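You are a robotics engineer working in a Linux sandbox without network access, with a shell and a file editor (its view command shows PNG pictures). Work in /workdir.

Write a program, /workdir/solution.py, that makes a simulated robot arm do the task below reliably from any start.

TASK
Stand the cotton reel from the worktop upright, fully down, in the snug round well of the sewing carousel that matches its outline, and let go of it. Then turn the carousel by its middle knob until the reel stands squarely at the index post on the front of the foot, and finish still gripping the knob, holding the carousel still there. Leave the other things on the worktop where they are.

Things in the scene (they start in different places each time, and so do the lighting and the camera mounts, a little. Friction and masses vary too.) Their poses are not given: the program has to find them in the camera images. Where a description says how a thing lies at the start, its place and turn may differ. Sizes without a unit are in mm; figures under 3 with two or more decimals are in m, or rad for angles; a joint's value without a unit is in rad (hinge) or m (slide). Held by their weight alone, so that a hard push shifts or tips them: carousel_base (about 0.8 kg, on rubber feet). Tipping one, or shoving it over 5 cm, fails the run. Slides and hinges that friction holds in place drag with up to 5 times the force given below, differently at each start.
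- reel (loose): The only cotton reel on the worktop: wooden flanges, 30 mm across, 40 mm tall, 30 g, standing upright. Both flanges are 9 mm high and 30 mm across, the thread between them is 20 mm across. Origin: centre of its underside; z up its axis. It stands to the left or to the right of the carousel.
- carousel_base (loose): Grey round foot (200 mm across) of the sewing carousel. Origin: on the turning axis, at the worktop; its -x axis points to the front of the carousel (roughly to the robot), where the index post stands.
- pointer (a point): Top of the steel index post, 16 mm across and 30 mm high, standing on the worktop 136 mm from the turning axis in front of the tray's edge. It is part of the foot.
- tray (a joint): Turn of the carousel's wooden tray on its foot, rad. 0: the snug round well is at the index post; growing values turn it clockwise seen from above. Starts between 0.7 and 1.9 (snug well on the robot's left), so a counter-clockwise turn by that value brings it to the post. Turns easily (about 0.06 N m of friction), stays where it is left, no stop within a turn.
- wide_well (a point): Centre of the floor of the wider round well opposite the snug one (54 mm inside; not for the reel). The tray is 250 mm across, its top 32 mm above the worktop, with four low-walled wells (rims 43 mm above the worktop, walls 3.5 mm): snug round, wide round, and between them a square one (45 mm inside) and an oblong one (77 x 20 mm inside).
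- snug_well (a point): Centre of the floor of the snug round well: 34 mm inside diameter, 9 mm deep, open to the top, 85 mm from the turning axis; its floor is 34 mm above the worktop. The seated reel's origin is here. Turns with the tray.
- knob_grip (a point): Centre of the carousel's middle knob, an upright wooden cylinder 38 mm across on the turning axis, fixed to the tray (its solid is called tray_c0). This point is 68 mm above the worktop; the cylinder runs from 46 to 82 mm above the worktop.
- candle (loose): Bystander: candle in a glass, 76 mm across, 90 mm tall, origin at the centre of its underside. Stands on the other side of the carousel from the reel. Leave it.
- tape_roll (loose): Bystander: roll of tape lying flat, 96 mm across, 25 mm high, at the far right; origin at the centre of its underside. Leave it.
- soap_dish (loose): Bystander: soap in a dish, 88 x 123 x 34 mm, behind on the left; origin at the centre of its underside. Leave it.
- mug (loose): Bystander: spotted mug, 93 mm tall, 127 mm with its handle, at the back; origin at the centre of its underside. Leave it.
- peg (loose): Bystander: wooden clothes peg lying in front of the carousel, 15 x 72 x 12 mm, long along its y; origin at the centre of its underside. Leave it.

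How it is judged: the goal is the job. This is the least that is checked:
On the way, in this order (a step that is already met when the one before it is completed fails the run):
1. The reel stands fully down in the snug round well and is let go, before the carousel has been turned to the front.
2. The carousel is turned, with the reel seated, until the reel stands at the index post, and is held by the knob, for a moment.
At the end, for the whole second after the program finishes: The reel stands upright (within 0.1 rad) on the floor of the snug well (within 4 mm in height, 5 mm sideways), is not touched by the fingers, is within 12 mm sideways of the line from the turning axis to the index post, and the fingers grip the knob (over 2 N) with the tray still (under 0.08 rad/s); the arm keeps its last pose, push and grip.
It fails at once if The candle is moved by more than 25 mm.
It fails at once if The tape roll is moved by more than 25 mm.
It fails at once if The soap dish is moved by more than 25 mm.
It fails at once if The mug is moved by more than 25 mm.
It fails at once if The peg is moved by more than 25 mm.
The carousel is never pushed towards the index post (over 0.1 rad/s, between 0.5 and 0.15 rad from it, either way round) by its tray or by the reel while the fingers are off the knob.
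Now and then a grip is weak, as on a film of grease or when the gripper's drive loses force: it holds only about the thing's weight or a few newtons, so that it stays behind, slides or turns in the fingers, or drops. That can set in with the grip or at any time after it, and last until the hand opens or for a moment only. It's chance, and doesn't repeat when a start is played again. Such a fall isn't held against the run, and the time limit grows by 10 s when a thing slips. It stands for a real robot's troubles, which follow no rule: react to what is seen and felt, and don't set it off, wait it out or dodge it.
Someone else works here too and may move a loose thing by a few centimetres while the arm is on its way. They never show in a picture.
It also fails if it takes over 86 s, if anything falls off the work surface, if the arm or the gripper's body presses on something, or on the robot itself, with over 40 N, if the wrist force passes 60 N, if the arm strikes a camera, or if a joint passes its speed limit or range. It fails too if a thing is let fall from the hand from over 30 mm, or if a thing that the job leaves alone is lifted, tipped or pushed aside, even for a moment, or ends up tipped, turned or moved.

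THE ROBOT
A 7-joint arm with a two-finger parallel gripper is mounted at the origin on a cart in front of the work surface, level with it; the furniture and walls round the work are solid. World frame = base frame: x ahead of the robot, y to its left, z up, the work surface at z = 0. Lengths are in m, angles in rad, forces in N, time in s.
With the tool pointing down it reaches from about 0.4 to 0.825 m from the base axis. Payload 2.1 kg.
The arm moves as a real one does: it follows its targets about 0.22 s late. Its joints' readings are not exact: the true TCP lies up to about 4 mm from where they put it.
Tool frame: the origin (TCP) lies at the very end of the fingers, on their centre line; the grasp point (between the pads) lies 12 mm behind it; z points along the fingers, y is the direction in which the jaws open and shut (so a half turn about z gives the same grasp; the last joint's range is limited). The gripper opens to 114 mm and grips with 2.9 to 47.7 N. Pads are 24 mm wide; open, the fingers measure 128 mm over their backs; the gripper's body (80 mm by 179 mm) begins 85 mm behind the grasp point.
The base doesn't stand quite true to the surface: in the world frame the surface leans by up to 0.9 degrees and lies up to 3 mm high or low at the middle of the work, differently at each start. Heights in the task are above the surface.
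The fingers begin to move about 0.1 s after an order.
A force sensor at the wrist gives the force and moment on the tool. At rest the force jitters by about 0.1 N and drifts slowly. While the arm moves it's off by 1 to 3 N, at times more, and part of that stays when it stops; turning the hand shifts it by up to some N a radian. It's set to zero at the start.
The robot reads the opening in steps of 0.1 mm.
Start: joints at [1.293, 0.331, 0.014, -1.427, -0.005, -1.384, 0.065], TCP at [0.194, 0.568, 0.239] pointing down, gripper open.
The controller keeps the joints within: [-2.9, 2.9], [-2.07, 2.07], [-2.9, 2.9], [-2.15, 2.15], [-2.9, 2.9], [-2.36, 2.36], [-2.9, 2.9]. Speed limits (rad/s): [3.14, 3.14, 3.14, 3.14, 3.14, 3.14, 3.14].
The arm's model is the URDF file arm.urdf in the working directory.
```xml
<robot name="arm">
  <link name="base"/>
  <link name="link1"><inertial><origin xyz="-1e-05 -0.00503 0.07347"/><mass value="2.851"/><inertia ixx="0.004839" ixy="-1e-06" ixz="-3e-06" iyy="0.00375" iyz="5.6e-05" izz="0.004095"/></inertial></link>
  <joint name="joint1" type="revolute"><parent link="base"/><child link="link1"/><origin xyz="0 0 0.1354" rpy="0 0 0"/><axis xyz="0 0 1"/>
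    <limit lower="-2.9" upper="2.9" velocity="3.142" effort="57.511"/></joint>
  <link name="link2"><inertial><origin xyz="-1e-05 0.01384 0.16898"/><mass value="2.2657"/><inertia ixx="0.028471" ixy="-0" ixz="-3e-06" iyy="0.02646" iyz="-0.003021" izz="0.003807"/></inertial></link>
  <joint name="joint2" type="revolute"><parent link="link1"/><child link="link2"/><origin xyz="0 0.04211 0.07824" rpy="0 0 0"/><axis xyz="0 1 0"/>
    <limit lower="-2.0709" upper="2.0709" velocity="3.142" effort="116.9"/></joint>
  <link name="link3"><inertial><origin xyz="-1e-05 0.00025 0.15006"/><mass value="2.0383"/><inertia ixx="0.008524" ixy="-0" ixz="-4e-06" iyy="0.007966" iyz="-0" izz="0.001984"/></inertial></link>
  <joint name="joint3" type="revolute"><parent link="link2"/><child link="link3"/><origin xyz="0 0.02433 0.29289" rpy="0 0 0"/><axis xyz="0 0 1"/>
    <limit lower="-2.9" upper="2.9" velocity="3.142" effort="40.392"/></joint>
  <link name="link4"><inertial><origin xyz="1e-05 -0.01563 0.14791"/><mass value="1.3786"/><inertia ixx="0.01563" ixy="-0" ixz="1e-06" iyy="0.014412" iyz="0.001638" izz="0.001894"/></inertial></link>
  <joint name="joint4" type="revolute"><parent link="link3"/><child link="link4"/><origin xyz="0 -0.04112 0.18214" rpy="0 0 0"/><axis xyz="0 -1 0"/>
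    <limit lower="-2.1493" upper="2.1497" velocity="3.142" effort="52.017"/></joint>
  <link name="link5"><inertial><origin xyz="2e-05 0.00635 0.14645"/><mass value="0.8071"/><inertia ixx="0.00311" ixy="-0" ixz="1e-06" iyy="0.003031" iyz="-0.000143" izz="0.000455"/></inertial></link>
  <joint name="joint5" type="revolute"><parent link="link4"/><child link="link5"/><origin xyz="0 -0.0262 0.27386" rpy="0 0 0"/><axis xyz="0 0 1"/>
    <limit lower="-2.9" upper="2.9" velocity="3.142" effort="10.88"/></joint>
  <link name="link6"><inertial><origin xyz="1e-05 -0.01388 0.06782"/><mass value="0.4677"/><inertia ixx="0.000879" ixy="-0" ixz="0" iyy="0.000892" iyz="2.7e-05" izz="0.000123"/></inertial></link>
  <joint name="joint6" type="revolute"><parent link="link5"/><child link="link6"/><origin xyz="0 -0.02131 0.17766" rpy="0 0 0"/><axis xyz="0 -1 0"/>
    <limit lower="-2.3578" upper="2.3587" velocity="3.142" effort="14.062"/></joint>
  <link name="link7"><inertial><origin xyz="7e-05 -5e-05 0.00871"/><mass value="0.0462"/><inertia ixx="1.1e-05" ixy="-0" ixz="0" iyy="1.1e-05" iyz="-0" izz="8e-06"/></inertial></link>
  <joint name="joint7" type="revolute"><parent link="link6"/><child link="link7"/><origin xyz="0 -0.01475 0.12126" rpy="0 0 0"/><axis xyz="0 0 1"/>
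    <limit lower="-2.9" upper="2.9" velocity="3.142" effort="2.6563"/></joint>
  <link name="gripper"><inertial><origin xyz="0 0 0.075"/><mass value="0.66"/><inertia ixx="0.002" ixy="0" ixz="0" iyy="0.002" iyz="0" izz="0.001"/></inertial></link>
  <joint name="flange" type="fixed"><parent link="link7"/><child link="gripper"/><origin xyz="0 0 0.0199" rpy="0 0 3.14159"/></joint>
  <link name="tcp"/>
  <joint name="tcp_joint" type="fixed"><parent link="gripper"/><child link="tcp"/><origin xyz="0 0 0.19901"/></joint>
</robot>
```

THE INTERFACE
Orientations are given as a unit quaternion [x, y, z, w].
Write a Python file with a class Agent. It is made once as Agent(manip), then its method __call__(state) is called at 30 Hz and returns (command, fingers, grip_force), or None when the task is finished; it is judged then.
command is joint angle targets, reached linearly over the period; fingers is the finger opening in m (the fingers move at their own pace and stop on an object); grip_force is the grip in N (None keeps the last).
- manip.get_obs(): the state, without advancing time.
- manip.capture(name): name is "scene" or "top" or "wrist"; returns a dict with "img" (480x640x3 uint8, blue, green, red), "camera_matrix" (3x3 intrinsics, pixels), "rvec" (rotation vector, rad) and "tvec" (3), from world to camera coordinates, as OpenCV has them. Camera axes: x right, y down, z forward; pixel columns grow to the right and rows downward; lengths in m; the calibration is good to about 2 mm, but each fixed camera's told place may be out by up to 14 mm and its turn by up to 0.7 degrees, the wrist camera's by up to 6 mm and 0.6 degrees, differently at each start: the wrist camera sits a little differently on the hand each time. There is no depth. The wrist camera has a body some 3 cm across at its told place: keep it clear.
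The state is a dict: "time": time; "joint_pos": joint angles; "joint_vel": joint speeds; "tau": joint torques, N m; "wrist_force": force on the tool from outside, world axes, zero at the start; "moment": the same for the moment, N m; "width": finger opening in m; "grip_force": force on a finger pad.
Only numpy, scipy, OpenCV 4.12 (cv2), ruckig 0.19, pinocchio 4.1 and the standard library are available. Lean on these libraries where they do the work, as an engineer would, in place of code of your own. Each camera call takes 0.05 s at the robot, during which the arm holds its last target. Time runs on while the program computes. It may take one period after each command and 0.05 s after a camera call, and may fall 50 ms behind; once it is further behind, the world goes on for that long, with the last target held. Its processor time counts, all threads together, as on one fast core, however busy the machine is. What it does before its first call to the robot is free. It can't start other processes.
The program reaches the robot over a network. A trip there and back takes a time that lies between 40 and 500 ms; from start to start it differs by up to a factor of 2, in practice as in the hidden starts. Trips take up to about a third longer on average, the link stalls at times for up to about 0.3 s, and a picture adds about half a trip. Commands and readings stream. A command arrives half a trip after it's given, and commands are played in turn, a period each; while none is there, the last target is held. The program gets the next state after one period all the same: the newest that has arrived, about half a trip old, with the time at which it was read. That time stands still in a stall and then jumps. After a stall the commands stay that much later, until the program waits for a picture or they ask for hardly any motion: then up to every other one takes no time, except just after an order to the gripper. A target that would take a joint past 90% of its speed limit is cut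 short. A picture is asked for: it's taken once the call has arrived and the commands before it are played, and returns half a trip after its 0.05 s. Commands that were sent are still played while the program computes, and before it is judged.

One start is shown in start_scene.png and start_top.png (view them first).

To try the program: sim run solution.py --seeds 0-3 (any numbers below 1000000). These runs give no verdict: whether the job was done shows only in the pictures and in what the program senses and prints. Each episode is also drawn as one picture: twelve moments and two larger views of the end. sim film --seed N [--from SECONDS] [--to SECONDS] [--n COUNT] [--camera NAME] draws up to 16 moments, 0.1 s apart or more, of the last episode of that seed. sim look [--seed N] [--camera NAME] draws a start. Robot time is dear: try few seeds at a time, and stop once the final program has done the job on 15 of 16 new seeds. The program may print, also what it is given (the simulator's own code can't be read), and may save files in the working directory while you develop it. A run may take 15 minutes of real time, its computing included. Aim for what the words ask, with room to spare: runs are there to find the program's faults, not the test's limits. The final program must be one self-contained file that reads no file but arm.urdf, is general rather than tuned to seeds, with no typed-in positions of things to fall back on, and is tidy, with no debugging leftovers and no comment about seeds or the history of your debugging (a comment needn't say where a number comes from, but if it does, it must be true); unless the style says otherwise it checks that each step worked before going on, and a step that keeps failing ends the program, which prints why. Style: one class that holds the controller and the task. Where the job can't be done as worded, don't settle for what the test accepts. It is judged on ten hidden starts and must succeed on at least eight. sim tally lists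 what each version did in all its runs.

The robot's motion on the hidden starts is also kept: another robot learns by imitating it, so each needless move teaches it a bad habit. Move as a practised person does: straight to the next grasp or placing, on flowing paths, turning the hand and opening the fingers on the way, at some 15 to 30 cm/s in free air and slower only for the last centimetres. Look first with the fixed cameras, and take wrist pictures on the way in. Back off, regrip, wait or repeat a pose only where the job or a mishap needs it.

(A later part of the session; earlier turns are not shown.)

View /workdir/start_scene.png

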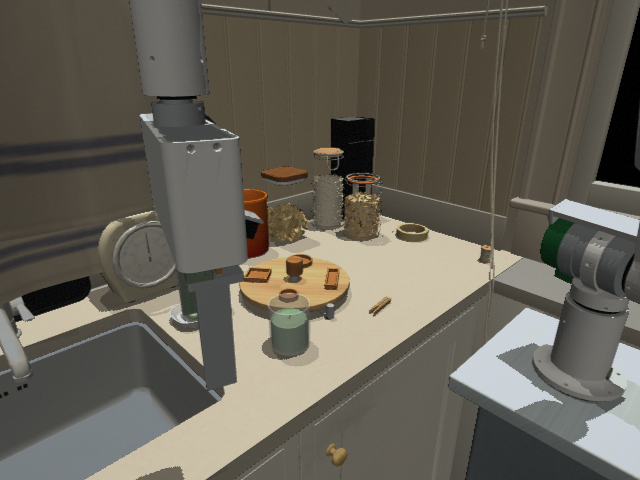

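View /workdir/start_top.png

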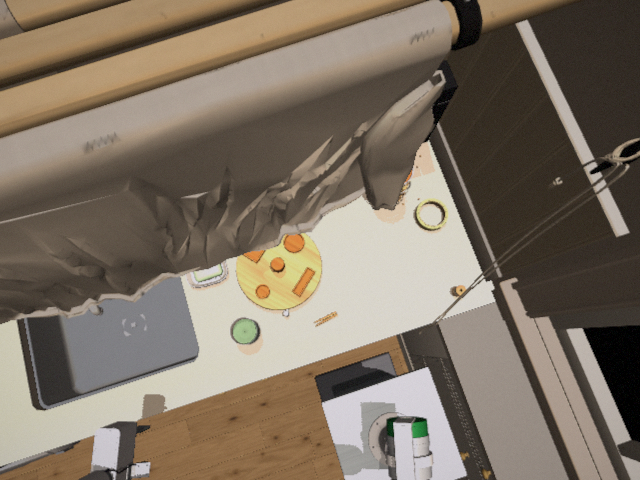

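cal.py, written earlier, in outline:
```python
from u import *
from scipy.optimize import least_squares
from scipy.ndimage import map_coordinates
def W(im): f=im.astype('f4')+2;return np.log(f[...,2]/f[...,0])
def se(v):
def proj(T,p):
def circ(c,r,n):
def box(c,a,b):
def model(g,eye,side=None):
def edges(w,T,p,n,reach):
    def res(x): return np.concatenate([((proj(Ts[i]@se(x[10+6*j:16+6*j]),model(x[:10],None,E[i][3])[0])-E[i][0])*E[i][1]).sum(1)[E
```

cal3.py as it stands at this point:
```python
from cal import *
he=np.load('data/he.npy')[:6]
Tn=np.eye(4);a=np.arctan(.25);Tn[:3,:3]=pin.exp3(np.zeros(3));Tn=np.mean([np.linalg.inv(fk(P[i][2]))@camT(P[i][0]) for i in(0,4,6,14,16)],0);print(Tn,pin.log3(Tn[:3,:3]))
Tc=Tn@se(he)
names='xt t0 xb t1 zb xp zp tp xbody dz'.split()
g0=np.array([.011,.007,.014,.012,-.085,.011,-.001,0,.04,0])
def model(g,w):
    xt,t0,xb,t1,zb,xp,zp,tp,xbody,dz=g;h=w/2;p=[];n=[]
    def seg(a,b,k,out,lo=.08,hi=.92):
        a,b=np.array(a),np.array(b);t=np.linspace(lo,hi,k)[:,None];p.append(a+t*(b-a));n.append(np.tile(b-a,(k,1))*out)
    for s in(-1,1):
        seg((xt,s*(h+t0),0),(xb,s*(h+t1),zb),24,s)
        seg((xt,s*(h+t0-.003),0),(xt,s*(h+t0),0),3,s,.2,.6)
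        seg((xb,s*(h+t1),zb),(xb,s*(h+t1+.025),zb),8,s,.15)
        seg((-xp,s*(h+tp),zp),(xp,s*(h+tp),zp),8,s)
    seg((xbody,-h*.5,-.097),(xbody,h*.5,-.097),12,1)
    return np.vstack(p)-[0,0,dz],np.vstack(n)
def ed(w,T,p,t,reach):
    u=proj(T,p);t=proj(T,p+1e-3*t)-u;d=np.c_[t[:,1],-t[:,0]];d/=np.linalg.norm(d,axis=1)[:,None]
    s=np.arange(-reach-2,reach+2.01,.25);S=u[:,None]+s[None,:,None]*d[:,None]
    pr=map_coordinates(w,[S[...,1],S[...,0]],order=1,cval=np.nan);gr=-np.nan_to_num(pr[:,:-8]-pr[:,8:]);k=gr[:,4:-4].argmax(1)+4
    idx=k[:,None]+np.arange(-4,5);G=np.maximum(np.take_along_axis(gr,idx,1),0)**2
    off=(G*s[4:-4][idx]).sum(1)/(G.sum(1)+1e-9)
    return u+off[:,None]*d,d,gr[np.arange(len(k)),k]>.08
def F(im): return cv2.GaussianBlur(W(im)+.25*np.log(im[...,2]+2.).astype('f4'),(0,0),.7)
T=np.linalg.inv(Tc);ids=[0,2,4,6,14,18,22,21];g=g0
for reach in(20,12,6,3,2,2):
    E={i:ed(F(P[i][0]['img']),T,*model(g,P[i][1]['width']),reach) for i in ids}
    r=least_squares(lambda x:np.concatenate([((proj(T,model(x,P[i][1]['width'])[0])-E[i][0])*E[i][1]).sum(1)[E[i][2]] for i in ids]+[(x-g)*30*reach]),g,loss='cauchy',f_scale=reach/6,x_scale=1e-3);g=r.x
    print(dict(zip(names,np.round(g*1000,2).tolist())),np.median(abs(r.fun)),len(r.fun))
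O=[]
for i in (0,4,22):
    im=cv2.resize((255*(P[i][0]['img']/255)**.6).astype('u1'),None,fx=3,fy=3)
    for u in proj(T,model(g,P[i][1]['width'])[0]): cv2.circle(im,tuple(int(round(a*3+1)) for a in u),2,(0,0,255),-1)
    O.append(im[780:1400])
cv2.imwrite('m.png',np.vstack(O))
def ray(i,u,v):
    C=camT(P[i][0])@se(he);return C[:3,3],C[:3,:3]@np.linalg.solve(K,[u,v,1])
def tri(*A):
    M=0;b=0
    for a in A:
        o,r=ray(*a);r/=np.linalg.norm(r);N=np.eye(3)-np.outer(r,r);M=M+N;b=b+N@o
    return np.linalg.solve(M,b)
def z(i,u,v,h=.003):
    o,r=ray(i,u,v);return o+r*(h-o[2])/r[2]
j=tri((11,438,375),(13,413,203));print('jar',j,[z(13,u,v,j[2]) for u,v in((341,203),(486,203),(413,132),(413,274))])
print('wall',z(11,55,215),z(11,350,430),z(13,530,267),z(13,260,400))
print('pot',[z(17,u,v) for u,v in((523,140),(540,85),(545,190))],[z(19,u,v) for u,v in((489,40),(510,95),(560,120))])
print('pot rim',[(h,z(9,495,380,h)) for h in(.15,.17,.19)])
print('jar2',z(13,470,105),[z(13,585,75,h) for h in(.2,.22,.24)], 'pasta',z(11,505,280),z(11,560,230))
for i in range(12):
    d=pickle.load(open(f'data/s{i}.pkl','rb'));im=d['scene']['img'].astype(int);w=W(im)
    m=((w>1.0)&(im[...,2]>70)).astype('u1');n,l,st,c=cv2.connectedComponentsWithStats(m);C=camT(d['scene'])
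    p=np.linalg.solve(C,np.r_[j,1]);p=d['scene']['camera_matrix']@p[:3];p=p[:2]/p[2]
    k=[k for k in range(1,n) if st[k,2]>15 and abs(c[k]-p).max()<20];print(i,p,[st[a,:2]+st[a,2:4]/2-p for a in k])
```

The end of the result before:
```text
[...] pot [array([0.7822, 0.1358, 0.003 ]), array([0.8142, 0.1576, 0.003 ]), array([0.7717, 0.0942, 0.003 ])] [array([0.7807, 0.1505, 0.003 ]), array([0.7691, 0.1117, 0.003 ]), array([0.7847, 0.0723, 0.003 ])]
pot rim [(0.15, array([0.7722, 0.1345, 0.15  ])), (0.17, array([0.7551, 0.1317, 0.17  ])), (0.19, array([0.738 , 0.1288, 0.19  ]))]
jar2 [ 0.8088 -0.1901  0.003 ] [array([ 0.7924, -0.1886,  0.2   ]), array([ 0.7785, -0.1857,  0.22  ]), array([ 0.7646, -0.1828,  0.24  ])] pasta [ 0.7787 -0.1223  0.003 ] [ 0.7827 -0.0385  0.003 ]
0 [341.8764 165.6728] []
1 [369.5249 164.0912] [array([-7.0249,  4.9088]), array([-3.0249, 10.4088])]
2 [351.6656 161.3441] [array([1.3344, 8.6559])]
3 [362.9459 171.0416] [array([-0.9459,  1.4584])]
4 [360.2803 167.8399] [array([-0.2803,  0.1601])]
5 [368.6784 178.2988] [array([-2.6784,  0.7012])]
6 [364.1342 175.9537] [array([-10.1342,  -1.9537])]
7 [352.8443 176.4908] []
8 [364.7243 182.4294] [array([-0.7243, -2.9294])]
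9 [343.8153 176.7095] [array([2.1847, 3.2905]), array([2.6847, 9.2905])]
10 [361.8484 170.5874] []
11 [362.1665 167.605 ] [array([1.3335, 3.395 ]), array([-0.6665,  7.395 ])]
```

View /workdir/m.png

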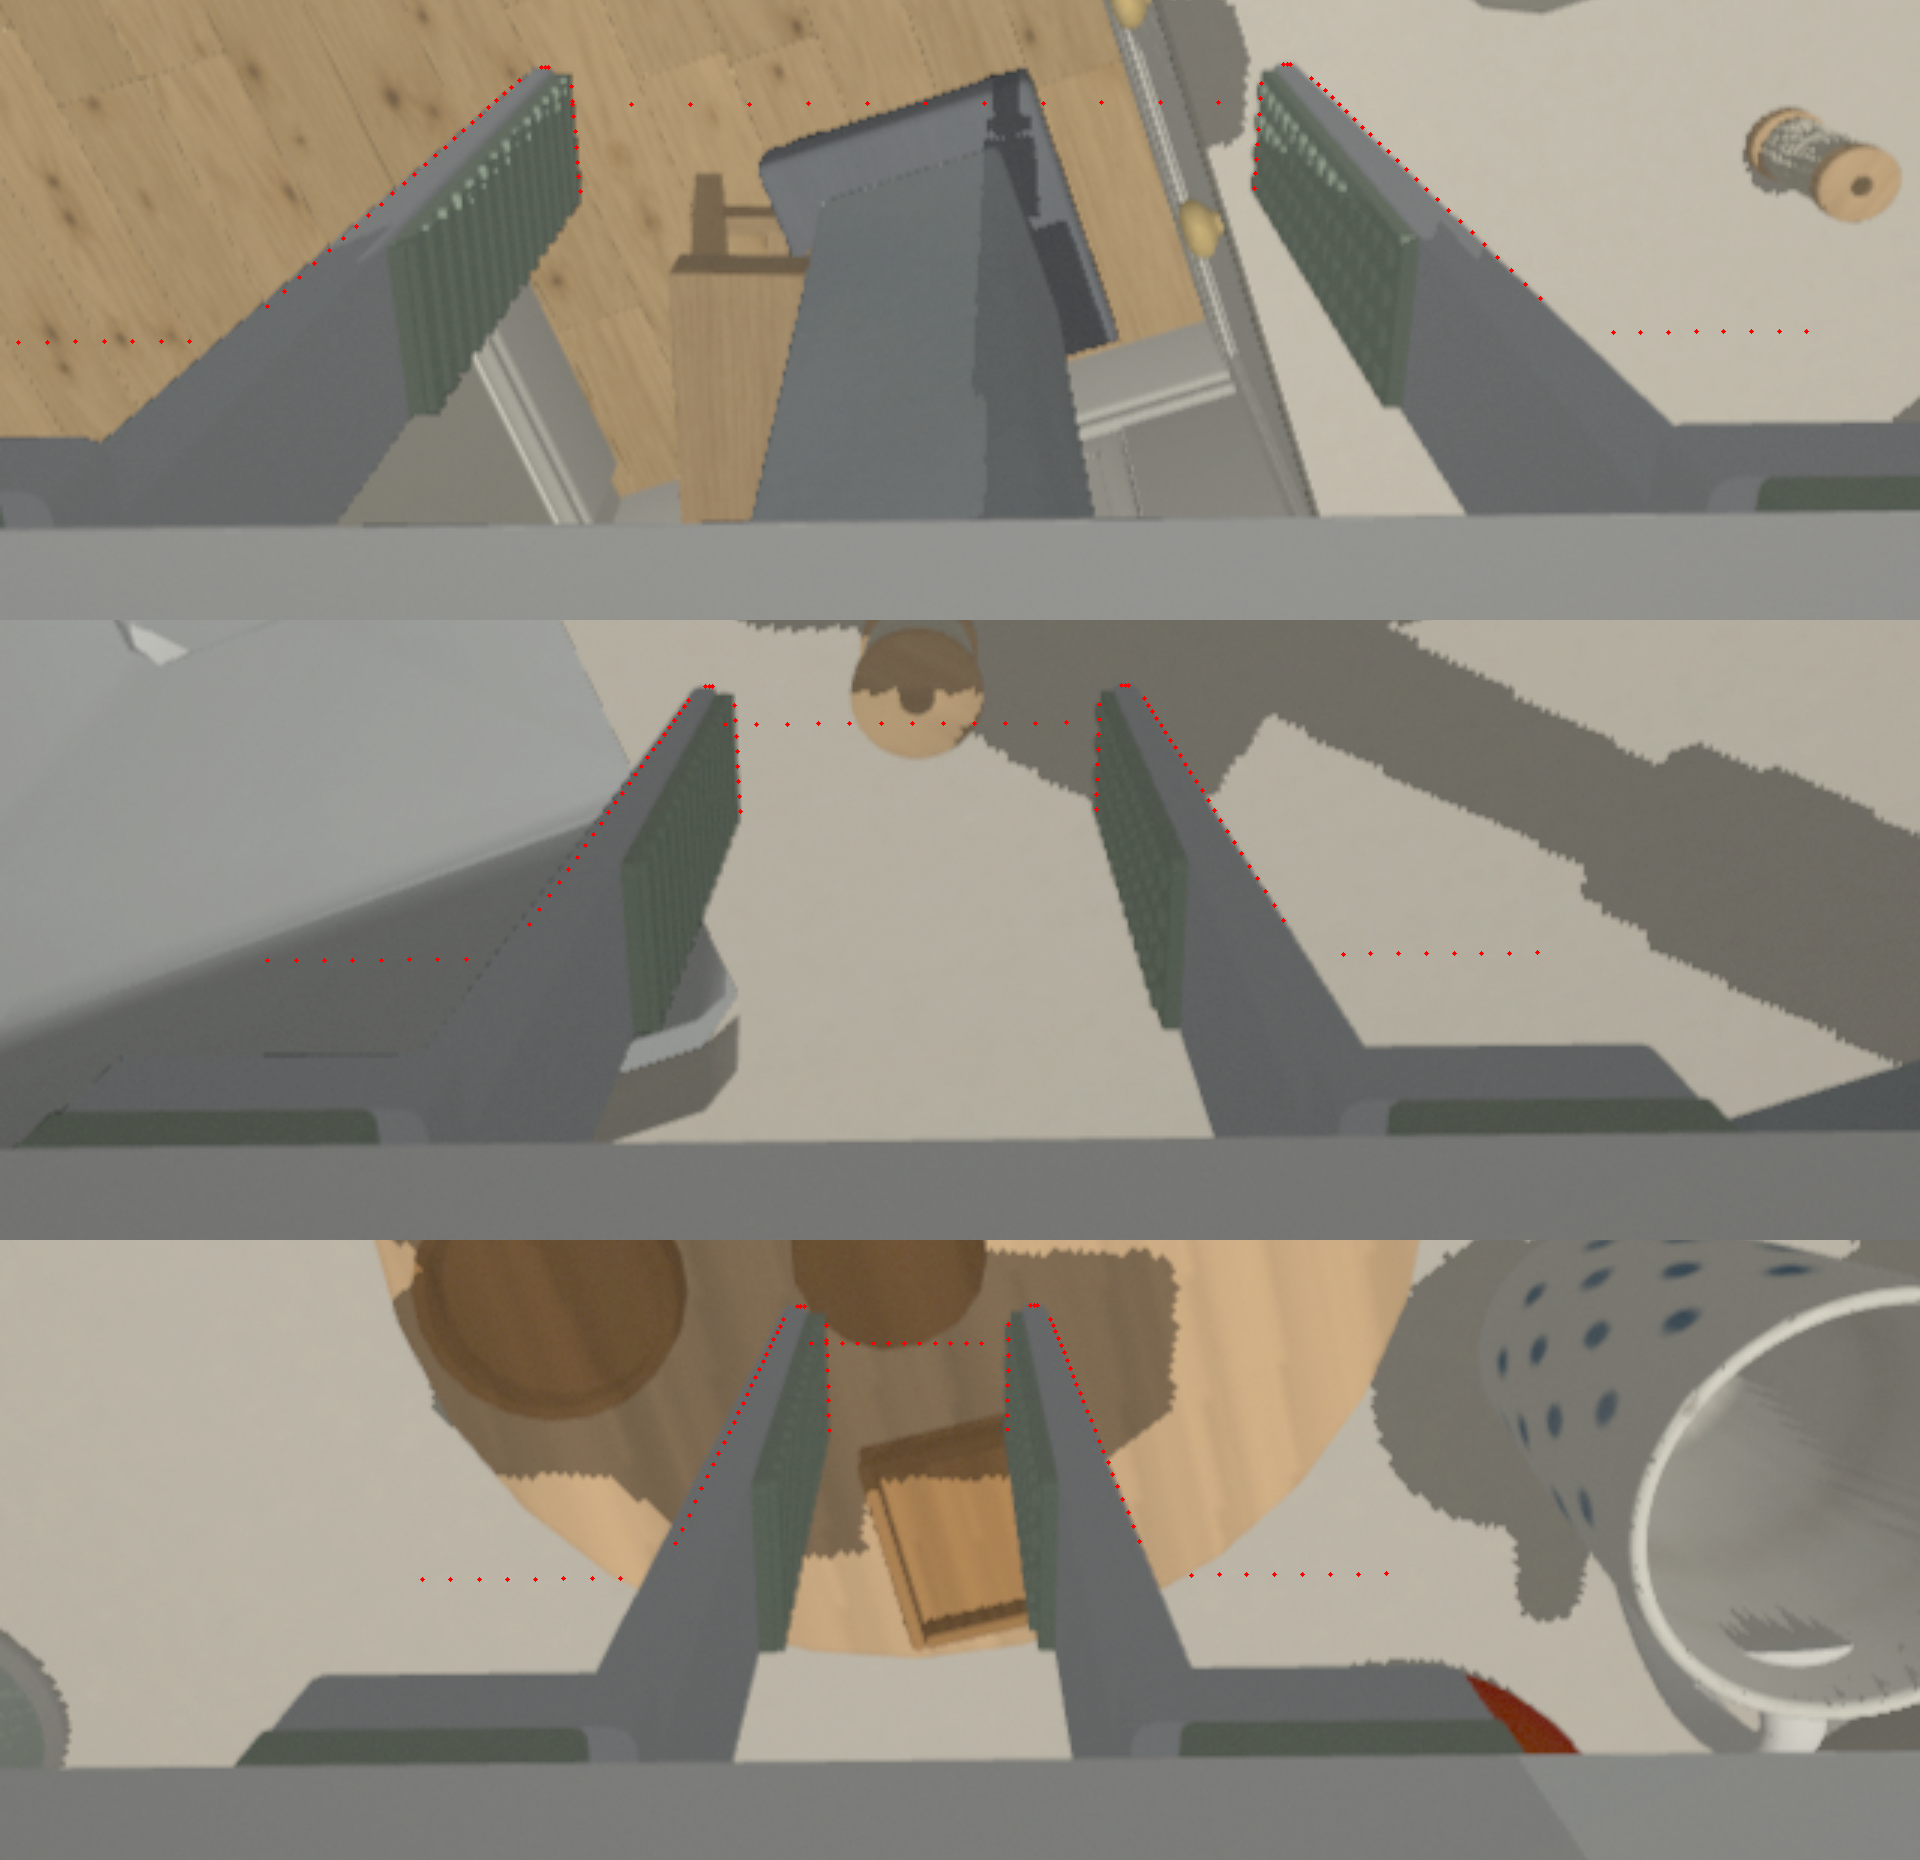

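```bash
cd /workdir; cat > cal4.py <<'E'
from cal import *
src=open('cal3.py').read();exec(src[src.index('def ed('):src.index('T=np.linalg.inv(Tc)')])
he=np.load('data/he.npy')[:6]
Tn=np.eye(4);Tn[:3,:3]=pin.exp3(np.array([-0.1944,-0.1903,1.5616]));Tn[:3,3]=[.071,.007,-.1787]
names='t0 t1 zb zp tp xt xb'.split()
g0=np.array([.006,.010,-.096,-.001,0,.012,.012])
def model(g,w):
    t0,t1,zb,zp,tp,xt,xb=g;xp=.011;h=w/2;p=[];n=[]
    def seg(a,b,k,out,lo=.05,hi=.95):
        a,b=np.array(a),np.array(b);t=np.linspace(lo,hi,k)[:,None];p.append(a+t*(b-a));n.append(np.tile(b-a,(k,1))*out)
    for s in(-1,1):
        seg((xt,s*(h+t0),0),(xb,s*(h+t1),zb),24,s)
        seg((xt,s*(h+t0-.003),0),(xt,s*(h+t0),0),3,s,.1,.6)
        seg((xb,s*(h+t1),zb),(xb,s*(h+t1+.02),zb),10,s,.15)
        seg((-xp,s*(h+tp),zp),(xp,s*(h+tp),zp),8,s)
    return np.vstack(p),np.vstack(n)
ids=[0,2,6,14,16,18,22,21];g=np.r_[g0,he]
for reach in(12,6,3,2,2):
    E={i:ed(F(P[i][0]['img']),np.linalg.inv(Tn@se(g[7:])),*model(g[:7],P[i][1]['width']),reach) for i in ids}
    r=least_squares(lambda x:np.concatenate([((proj(np.linalg.inv(Tn@se(x[7:])),model(x[:7],P[i][1]['width'])[0])-E[i][0])*E[i][1]).sum(1)[E[i][2]] for i in ids]+[(x-g)*30*reach,(x[5:7]-.012)*1e5]),g,loss='soft_l1',f_scale=reach/8,x_scale=1e-3);g=r.x
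    print(dict(zip(names,np.round(g*1000,2).tolist())),g[7:]*1000,np.median(abs(r.fun)),len(r.fun))
print('bundle',he*1000)
for h in(he,g[7:]): print((Tn@se(h)@np.linalg.inv(Tn)@[0,0,.03,1])*1000)
T=np.linalg.inv(Tn@se(g[7:]));O=[]
for i in (0,2,22):
    im=cv2.resize((255*(P[i][0]['img']/255)**.6).astype('u1'),None,fx=3,fy=3)
    for u in proj(T,model(g[:7],P[i][1]['width'])[0]): cv2.circle(im,tuple(int(round(a*3+1)) for a in u),2,(0,0,255),-1)
    O.append(im[780:1400])
cv2.imwrite('m.png',np.vstack(O))
X=[]
for i in range(12):
    d=pickle.load(open(f'data/s{i}.pkl','rb'));f=F(d['wrist']['img']);x=np.zeros(6);p,t=model(g[:7],.11354)
    for reach in(24,16,8,4,2,2):
        e,dd,ok=ed(f,np.linalg.inv(Tn@se(x)),p,t,reach)
        r=least_squares(lambda x:np.r_[((proj(np.linalg.inv(Tn@se(x)),p)-e)*dd).sum(1)[ok],x/[.004,.004,.004,.006,.006,.006]*reach/6],x,loss='soft_l1',f_scale=reach/8,x_scale=1e-3);x=r.x
    print(i,x*1000,np.median(abs(r.fun)));X.append(x)
print(np.mean(X,0)*1000,np.std(X,0)*1000)
E
python3 cal4.py
```

View /workdir/m.png

```text
{'t0': 6.74, 't1': 10.68, 'zb': -92.9, 'zp': -2.15, 'tp': -0.03, 'xt': 12.0, 'xb': 12.0} [-2.657  -4.4722  0.3054  2.7513  3.0919  6.2755] 0.17245693965568823 723
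{'t0': 6.7, 't1': 10.72, 'zb': -93.29, 'zp': -2.97, 'tp': -0.11, 'xt': 12.0, 'xb': 12.0} [-2.6546 -4.4949 -0.1032  1.9058  3.1533  6.1642] 0.1608615048257641 723
{'t0': 6.67, 't1': 10.74, 'zb': -93.14, 'zp': -2.99, 'tp': -0.13, 'xt': 12.0, 'xb': 12.0} [-2.6509 -4.6329  0.0139  1.1188  3.1417  6.177 ] 0.14331312263301382 723
{'t0': 6.66, 't1': 10.75, 'zb': -93.07, 'zp': -2.96, 'tp': -0.14, 'xt': 12.0, 'xb': 12.0} [-2.6493 -4.6956  0.0953  0.7336  3.1449  6.2119] 0.14209452764864652 723
{'t0': 6.66, 't1': 10.75, 'zb': -93.06, 'zp': -2.95, 'tp': -0.14, 'xt': 12.0, 'xb': 12.0} [-2.6479 -4.7061  0.0987  0.6705  3.1372  6.2175] 0.1448805928206674 723
bundle [-4.1815 -3.8327 -0.9629  1.8931  8.6029  2.6002]
[   4.3477   -2.3417   30.1954 1000.    ]
[   4.7181   -2.0726   31.3234 1000.    ]
0 [-2.7776 -4.5147  0.0492  2.2464  3.6921  4.9106] 0.12214516156691832
1 [ 4.0109 -3.1223 -0.8609  4.3354 -2.3123  3.3479] 0.15597957328471093
2 [-0.3735 -5.0936 -2.6993  1.1833 -7.4278 -5.0043] 0.1179208745134463
3 [-0.8083 -0.7977  1.1774  5.3116  0.9451  1.2663] 0.12735010623746817
4 [-0.0664  2.6048 -6.5479  8.5026 -1.9083  5.7925] 0.22740651303460546
5 [-1.6283  4.4891 -3.7926  5.2408 -2.2882 -4.033 ] 0.24263720903486968
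6 [-2.1503 -1.917   3.0845  5.2299 -0.71    2.9627] 0.09650213746854847
7 [ 2.3917 -0.5378 -0.2352  8.6344 -6.4774  5.8616] 0.19674729972696464
8 [ 2.6593 -2.4419 -0.3032  4.0232 -8.2417 -5.6001] 0.17042877874984935
9 [-2.1857 -2.3908  0.7483 -5.2385 -5.0741 -0.0564] 0.11042542844080207
10 [ 3.5881 -3.4354 -4.8664  2.1709 -0.4952  4.5754] 0.10282858814814899
11 [ -0.2741  -4.7909  -4.0859   2.6324 -12.5523  -1.7056] 0.1871213856037547
[ 0.1988 -1.829  -1.5277  3.6894 -3.5708  1.0265] [2.2716 2.7974 2.7274 3.5006 4.3287 4.0568]
```

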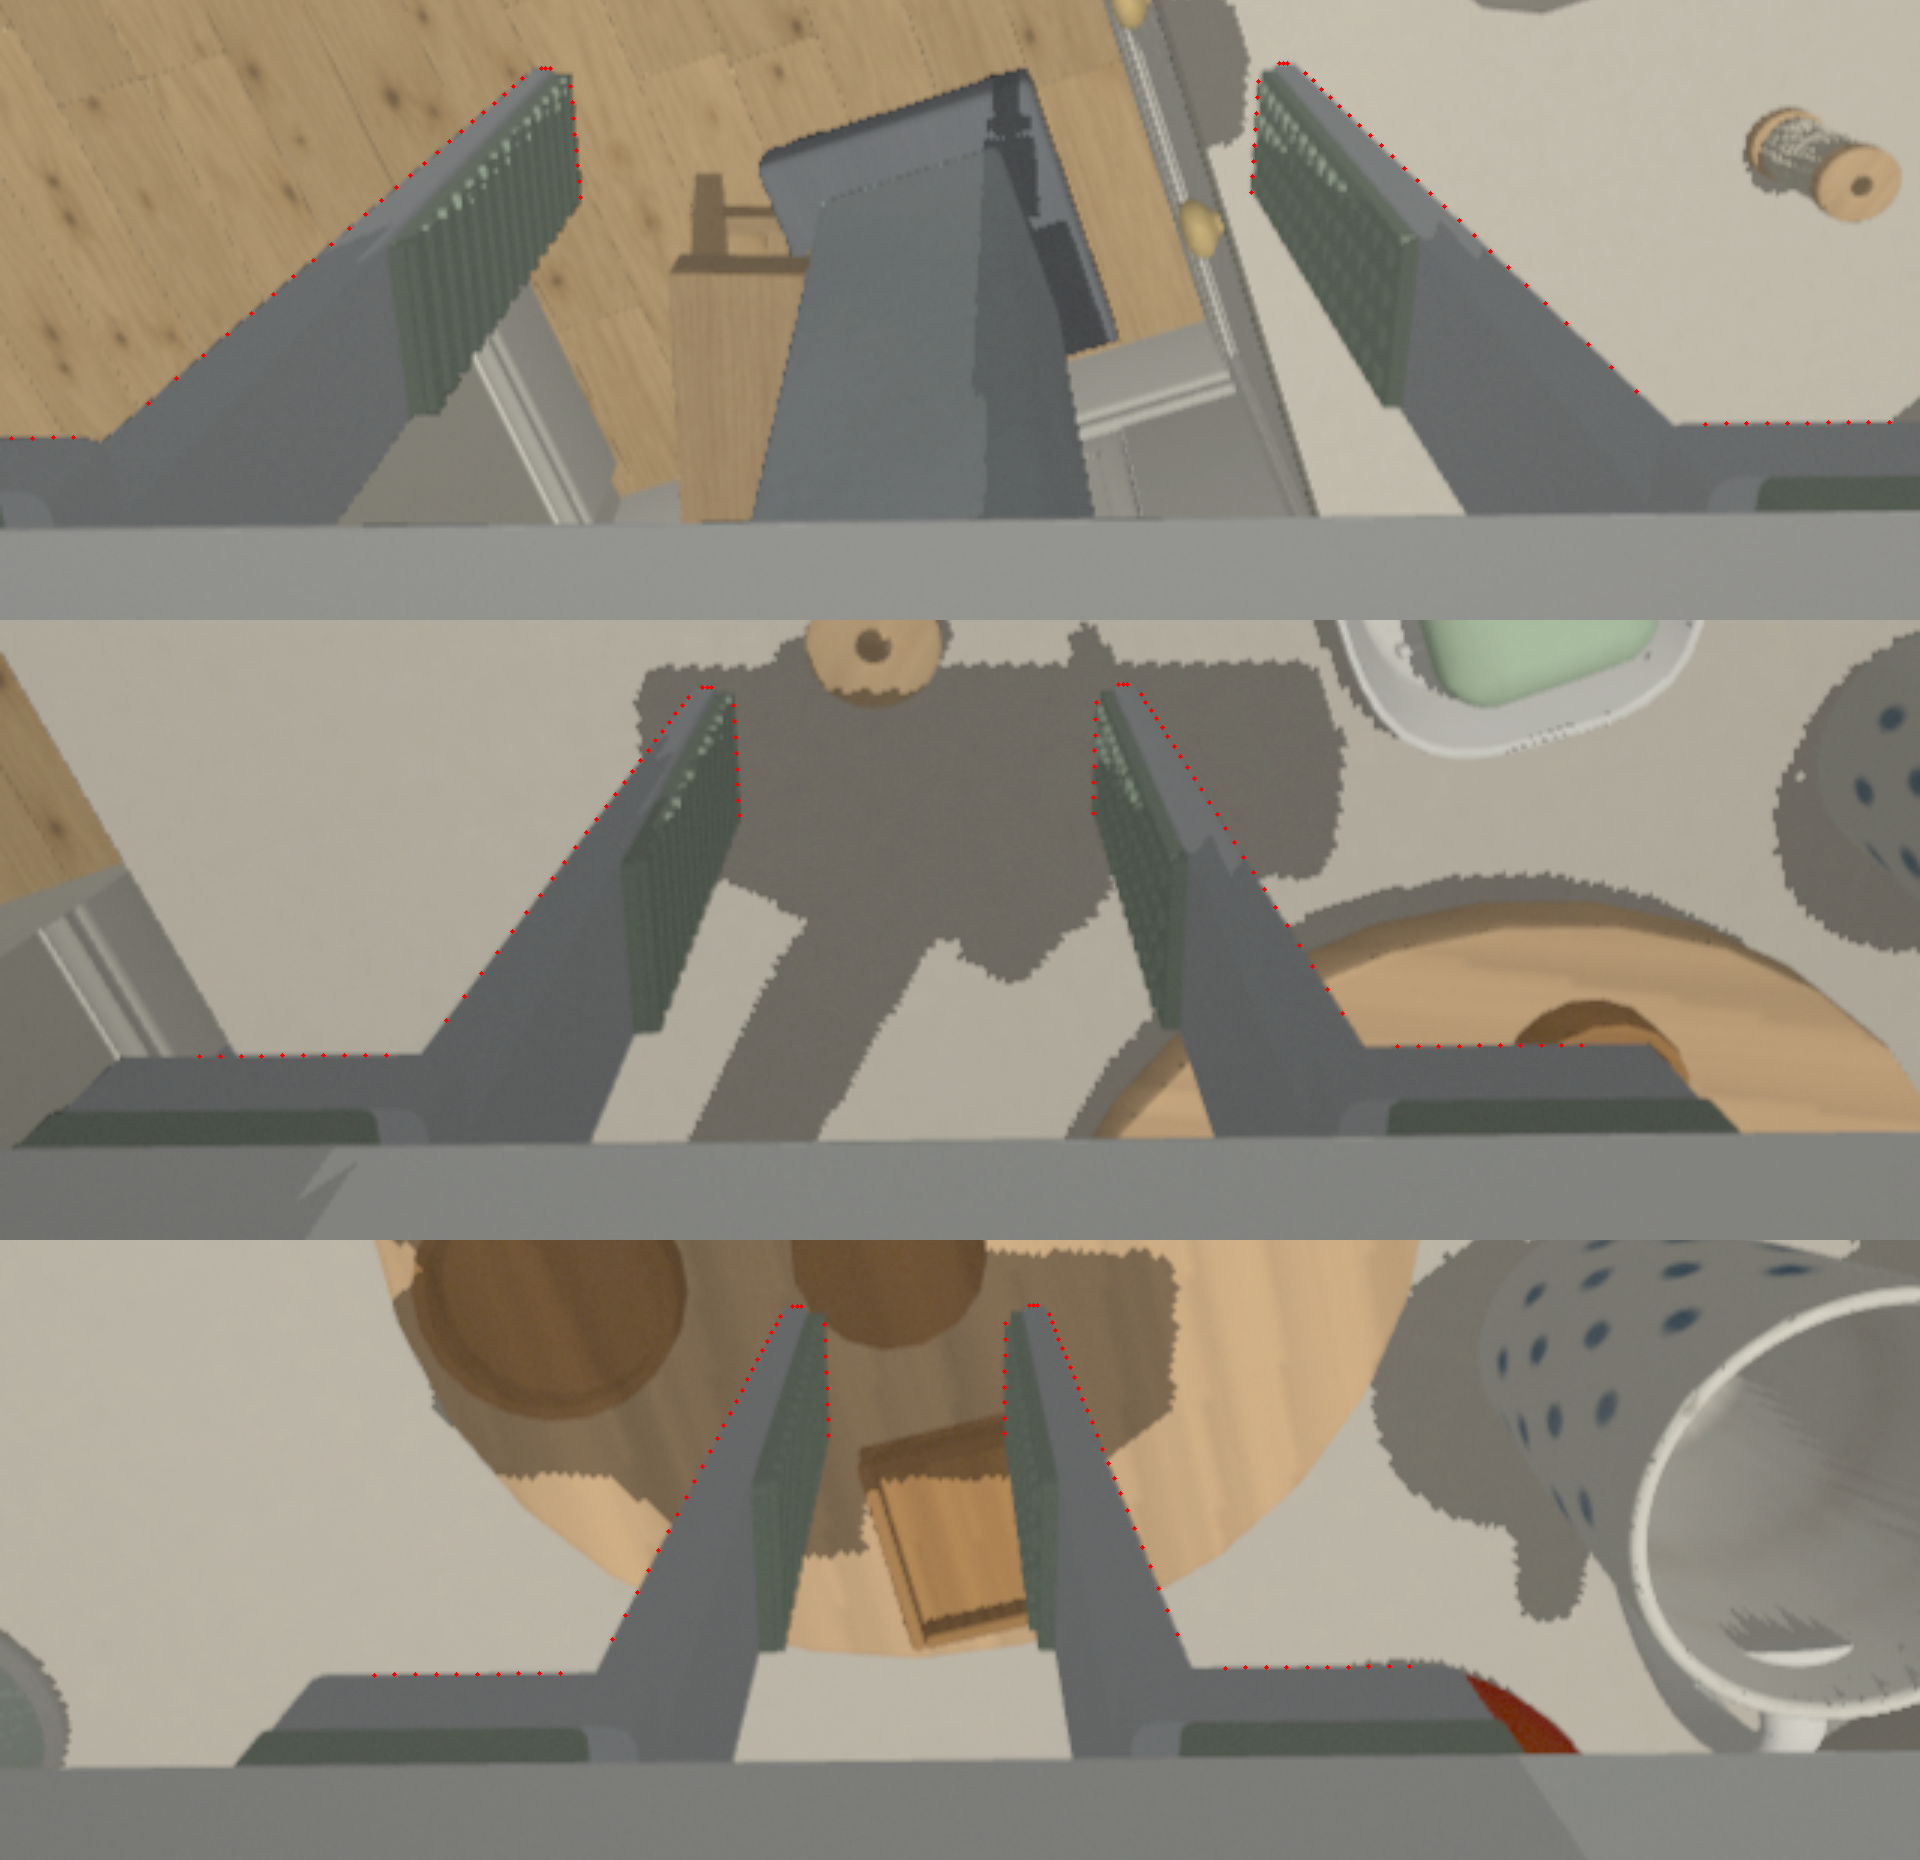

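```bash
cd /workdir; cat > cal5.py <<'E'
from cal import *
he=np.array([-2.6479,-4.7061,0.0987,0.6705,3.1372,6.2175])/1000
def model(g,eye):
    r,zt,zu,rt,zj,rb,zb=g
    p,n=circ(np.zeros(2),1,48);f=(n@eye[:2])/np.linalg.norm(eye[:2])
    A=np.c_[p*r,np.where(f>0.1,zu,zt)];k=f>.6
    return np.vstack([A,np.c_[p[k]*rt,np.full(k.sum(),zj)],np.c_[p[k]*rb,np.full(k.sum(),zb)]]),np.c_[np.vstack([n,-n[k],n[k]]),np.zeros(48+2*k.sum())]
g=np.array([.015,.04,.036,.013,.004,.015,0]);ids=[0,2,4,6,8,16]
C={i:np.linalg.inv(camT(P[i][0])@se(he)) for i in ids}
x=np.r_[.474,.354,.002,g,np.zeros(2*len(ids))]
Wm={i:cv2.GaussianBlur(W(P[i][0]['img']),(0,0),.6) for i in ids}
for it,reach in enumerate((14,8,4,2,1.5,1.5)):
    eye={i:np.linalg.inv(C[i])[:3,3]-x[:3] for i in ids}
    TT=lambda x,j,i:C[i]@se(np.r_[x[:3]+np.r_[x[10+2*j:12+2*j],0],0,0,0])
    E={i:edges(Wm[i],TT(x,j,i),*model(x[3:10],eye[i]),reach) for j,i in enumerate(ids)}
    r=least_squares(lambda y:np.concatenate([((proj(TT(y,j,i),model(y[3:10],eye[i])[0])-E[i][0])*E[i][1]).sum(1)[E[i][2]] for j,i in enumerate(ids)]+[(y[3:10]-g)*(1e5 if it<3 else np.array([1e2,1e5,1e2,1e2,1e2,1e2,1e2])),y[10:]*1e3]),x,loss='soft_l1',f_scale=reach/8,x_scale=1e-3);x=r.x
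    print(x*1000,np.median(abs(r.fun)))
O=[]
for j,i in enumerate(ids):
    U=proj(TT(x,j,i),model(x[3:10],eye[i])[0]);c=np.clip(U.mean(0).astype(int)-40,0,[560,400])
    a=P[i][0]['img'][c[1]:c[1]+80,c[0]:c[0]+80];w=cv2.applyColorMap(np.clip(W(a)*200+20,0,255).astype('u1'),cv2.COLORMAP_TURBO)
    w=cv2.resize(w,None,fx=5,fy=5)
    for u in U-c: cv2.circle(w,tuple(int(round(a*5+2)) for a in u),2,(0,0,0),-1)
    O.append(np.vstack([cv2.resize(a,None,fx=5,fy=5),w]))
cv2.imwrite('m.png',np.hstack(O))
def z(C,K,u,v,h=.003):
    r=C[:3,:3]@np.linalg.solve(K,[u,v,1]);o=C[:3,3];return o+r*(h-o[2])/r[2]
print('clock',[[z(camT(P[8][0])@se(he),K,u,v,h) for u,v in((400,345),(470,335),(560,370))] for h in(0,.05)])
d=pickle.load(open('data/s1.pkl','rb'))['scene'];print([z(camT(d),d['camera_matrix'],u,v,0) for u,v in((122,302),(105,290),(172,287))])
E
python3 cal5.py
```

View /workdir/m.png

```text
[470.3184 364.088  -47.891   14.9922  39.9981  36.0008  12.9975   4.001   14.9981   0.0001  37.329  -36.7215  -4.0468 -10.9387 -11.7946   8.3858
  16.9609  -3.35     3.8858   3.5371 -30.8599  24.4332] 1.5200762336558746
[474.3244 364.575   -4.9732  15.0046  39.999   35.9982  12.9956   4.002   14.9975   0.0008   4.8157  -6.8524  -0.9471  -1.5165  -1.9697   1.5601
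   2.0387  -0.4177   0.9246   0.422   -4.531    4.81  ] 0.3048161634354382
[474.3145 364.5597  -5.2129  15.0043  39.9994  35.9988  12.9971   4.0012  14.9982   0.0006   4.9535  -6.9087  -0.9871  -1.6082  -2.0385   1.6349
   2.1058  -0.4825   0.9735   0.4842  -4.5915   4.8618] 0.3014793406508644
[474.7313 364.8978   1.6456  14.6942  40.      36.36    13.0265   8.9353  14.5044   2.2637  -0.6302  -1.5143  -0.1797   0.1098   0.0476   0.209
  -0.1323  -0.0425   0.6321  -0.3947   0.4289   0.8083] 0.1266083720361675
[474.7083 364.8981   1.6946  14.673   40.      36.2816  13.0295   8.8266  14.5314   2.2767  -0.6195  -1.5213  -0.1646   0.1023   0.0418   0.1895
  -0.1012  -0.0555   0.6324  -0.3591   0.426    0.7924] 0.1319799956821524
[474.7127 364.9018   1.6984  14.6784  40.      36.2881  13.0304   8.83    14.5254   2.2631  -0.628   -1.5073  -0.1689   0.1049   0.0478   0.187
  -0.1062  -0.0559   0.6267  -0.3643   0.4259   0.7824] 0.12855293824711422
clock [[array([0.7411, 0.3523, 0.    ]), array([0.7584, 0.4388, 0.    ]), array([ 0.847 ,  0.5355, -0.    ])], [array([0.7105, 0.3498, 0.05  ]), array([0.7258, 0.4262, 0.05  ]), array([0.804 , 0.5116, 0.05  ])]]
[array([0.7469, 0.4762, 0.    ]), array([0.8218, 0.484 , 0.    ]), array([0.733 , 0.3736, 0.    ])]
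```

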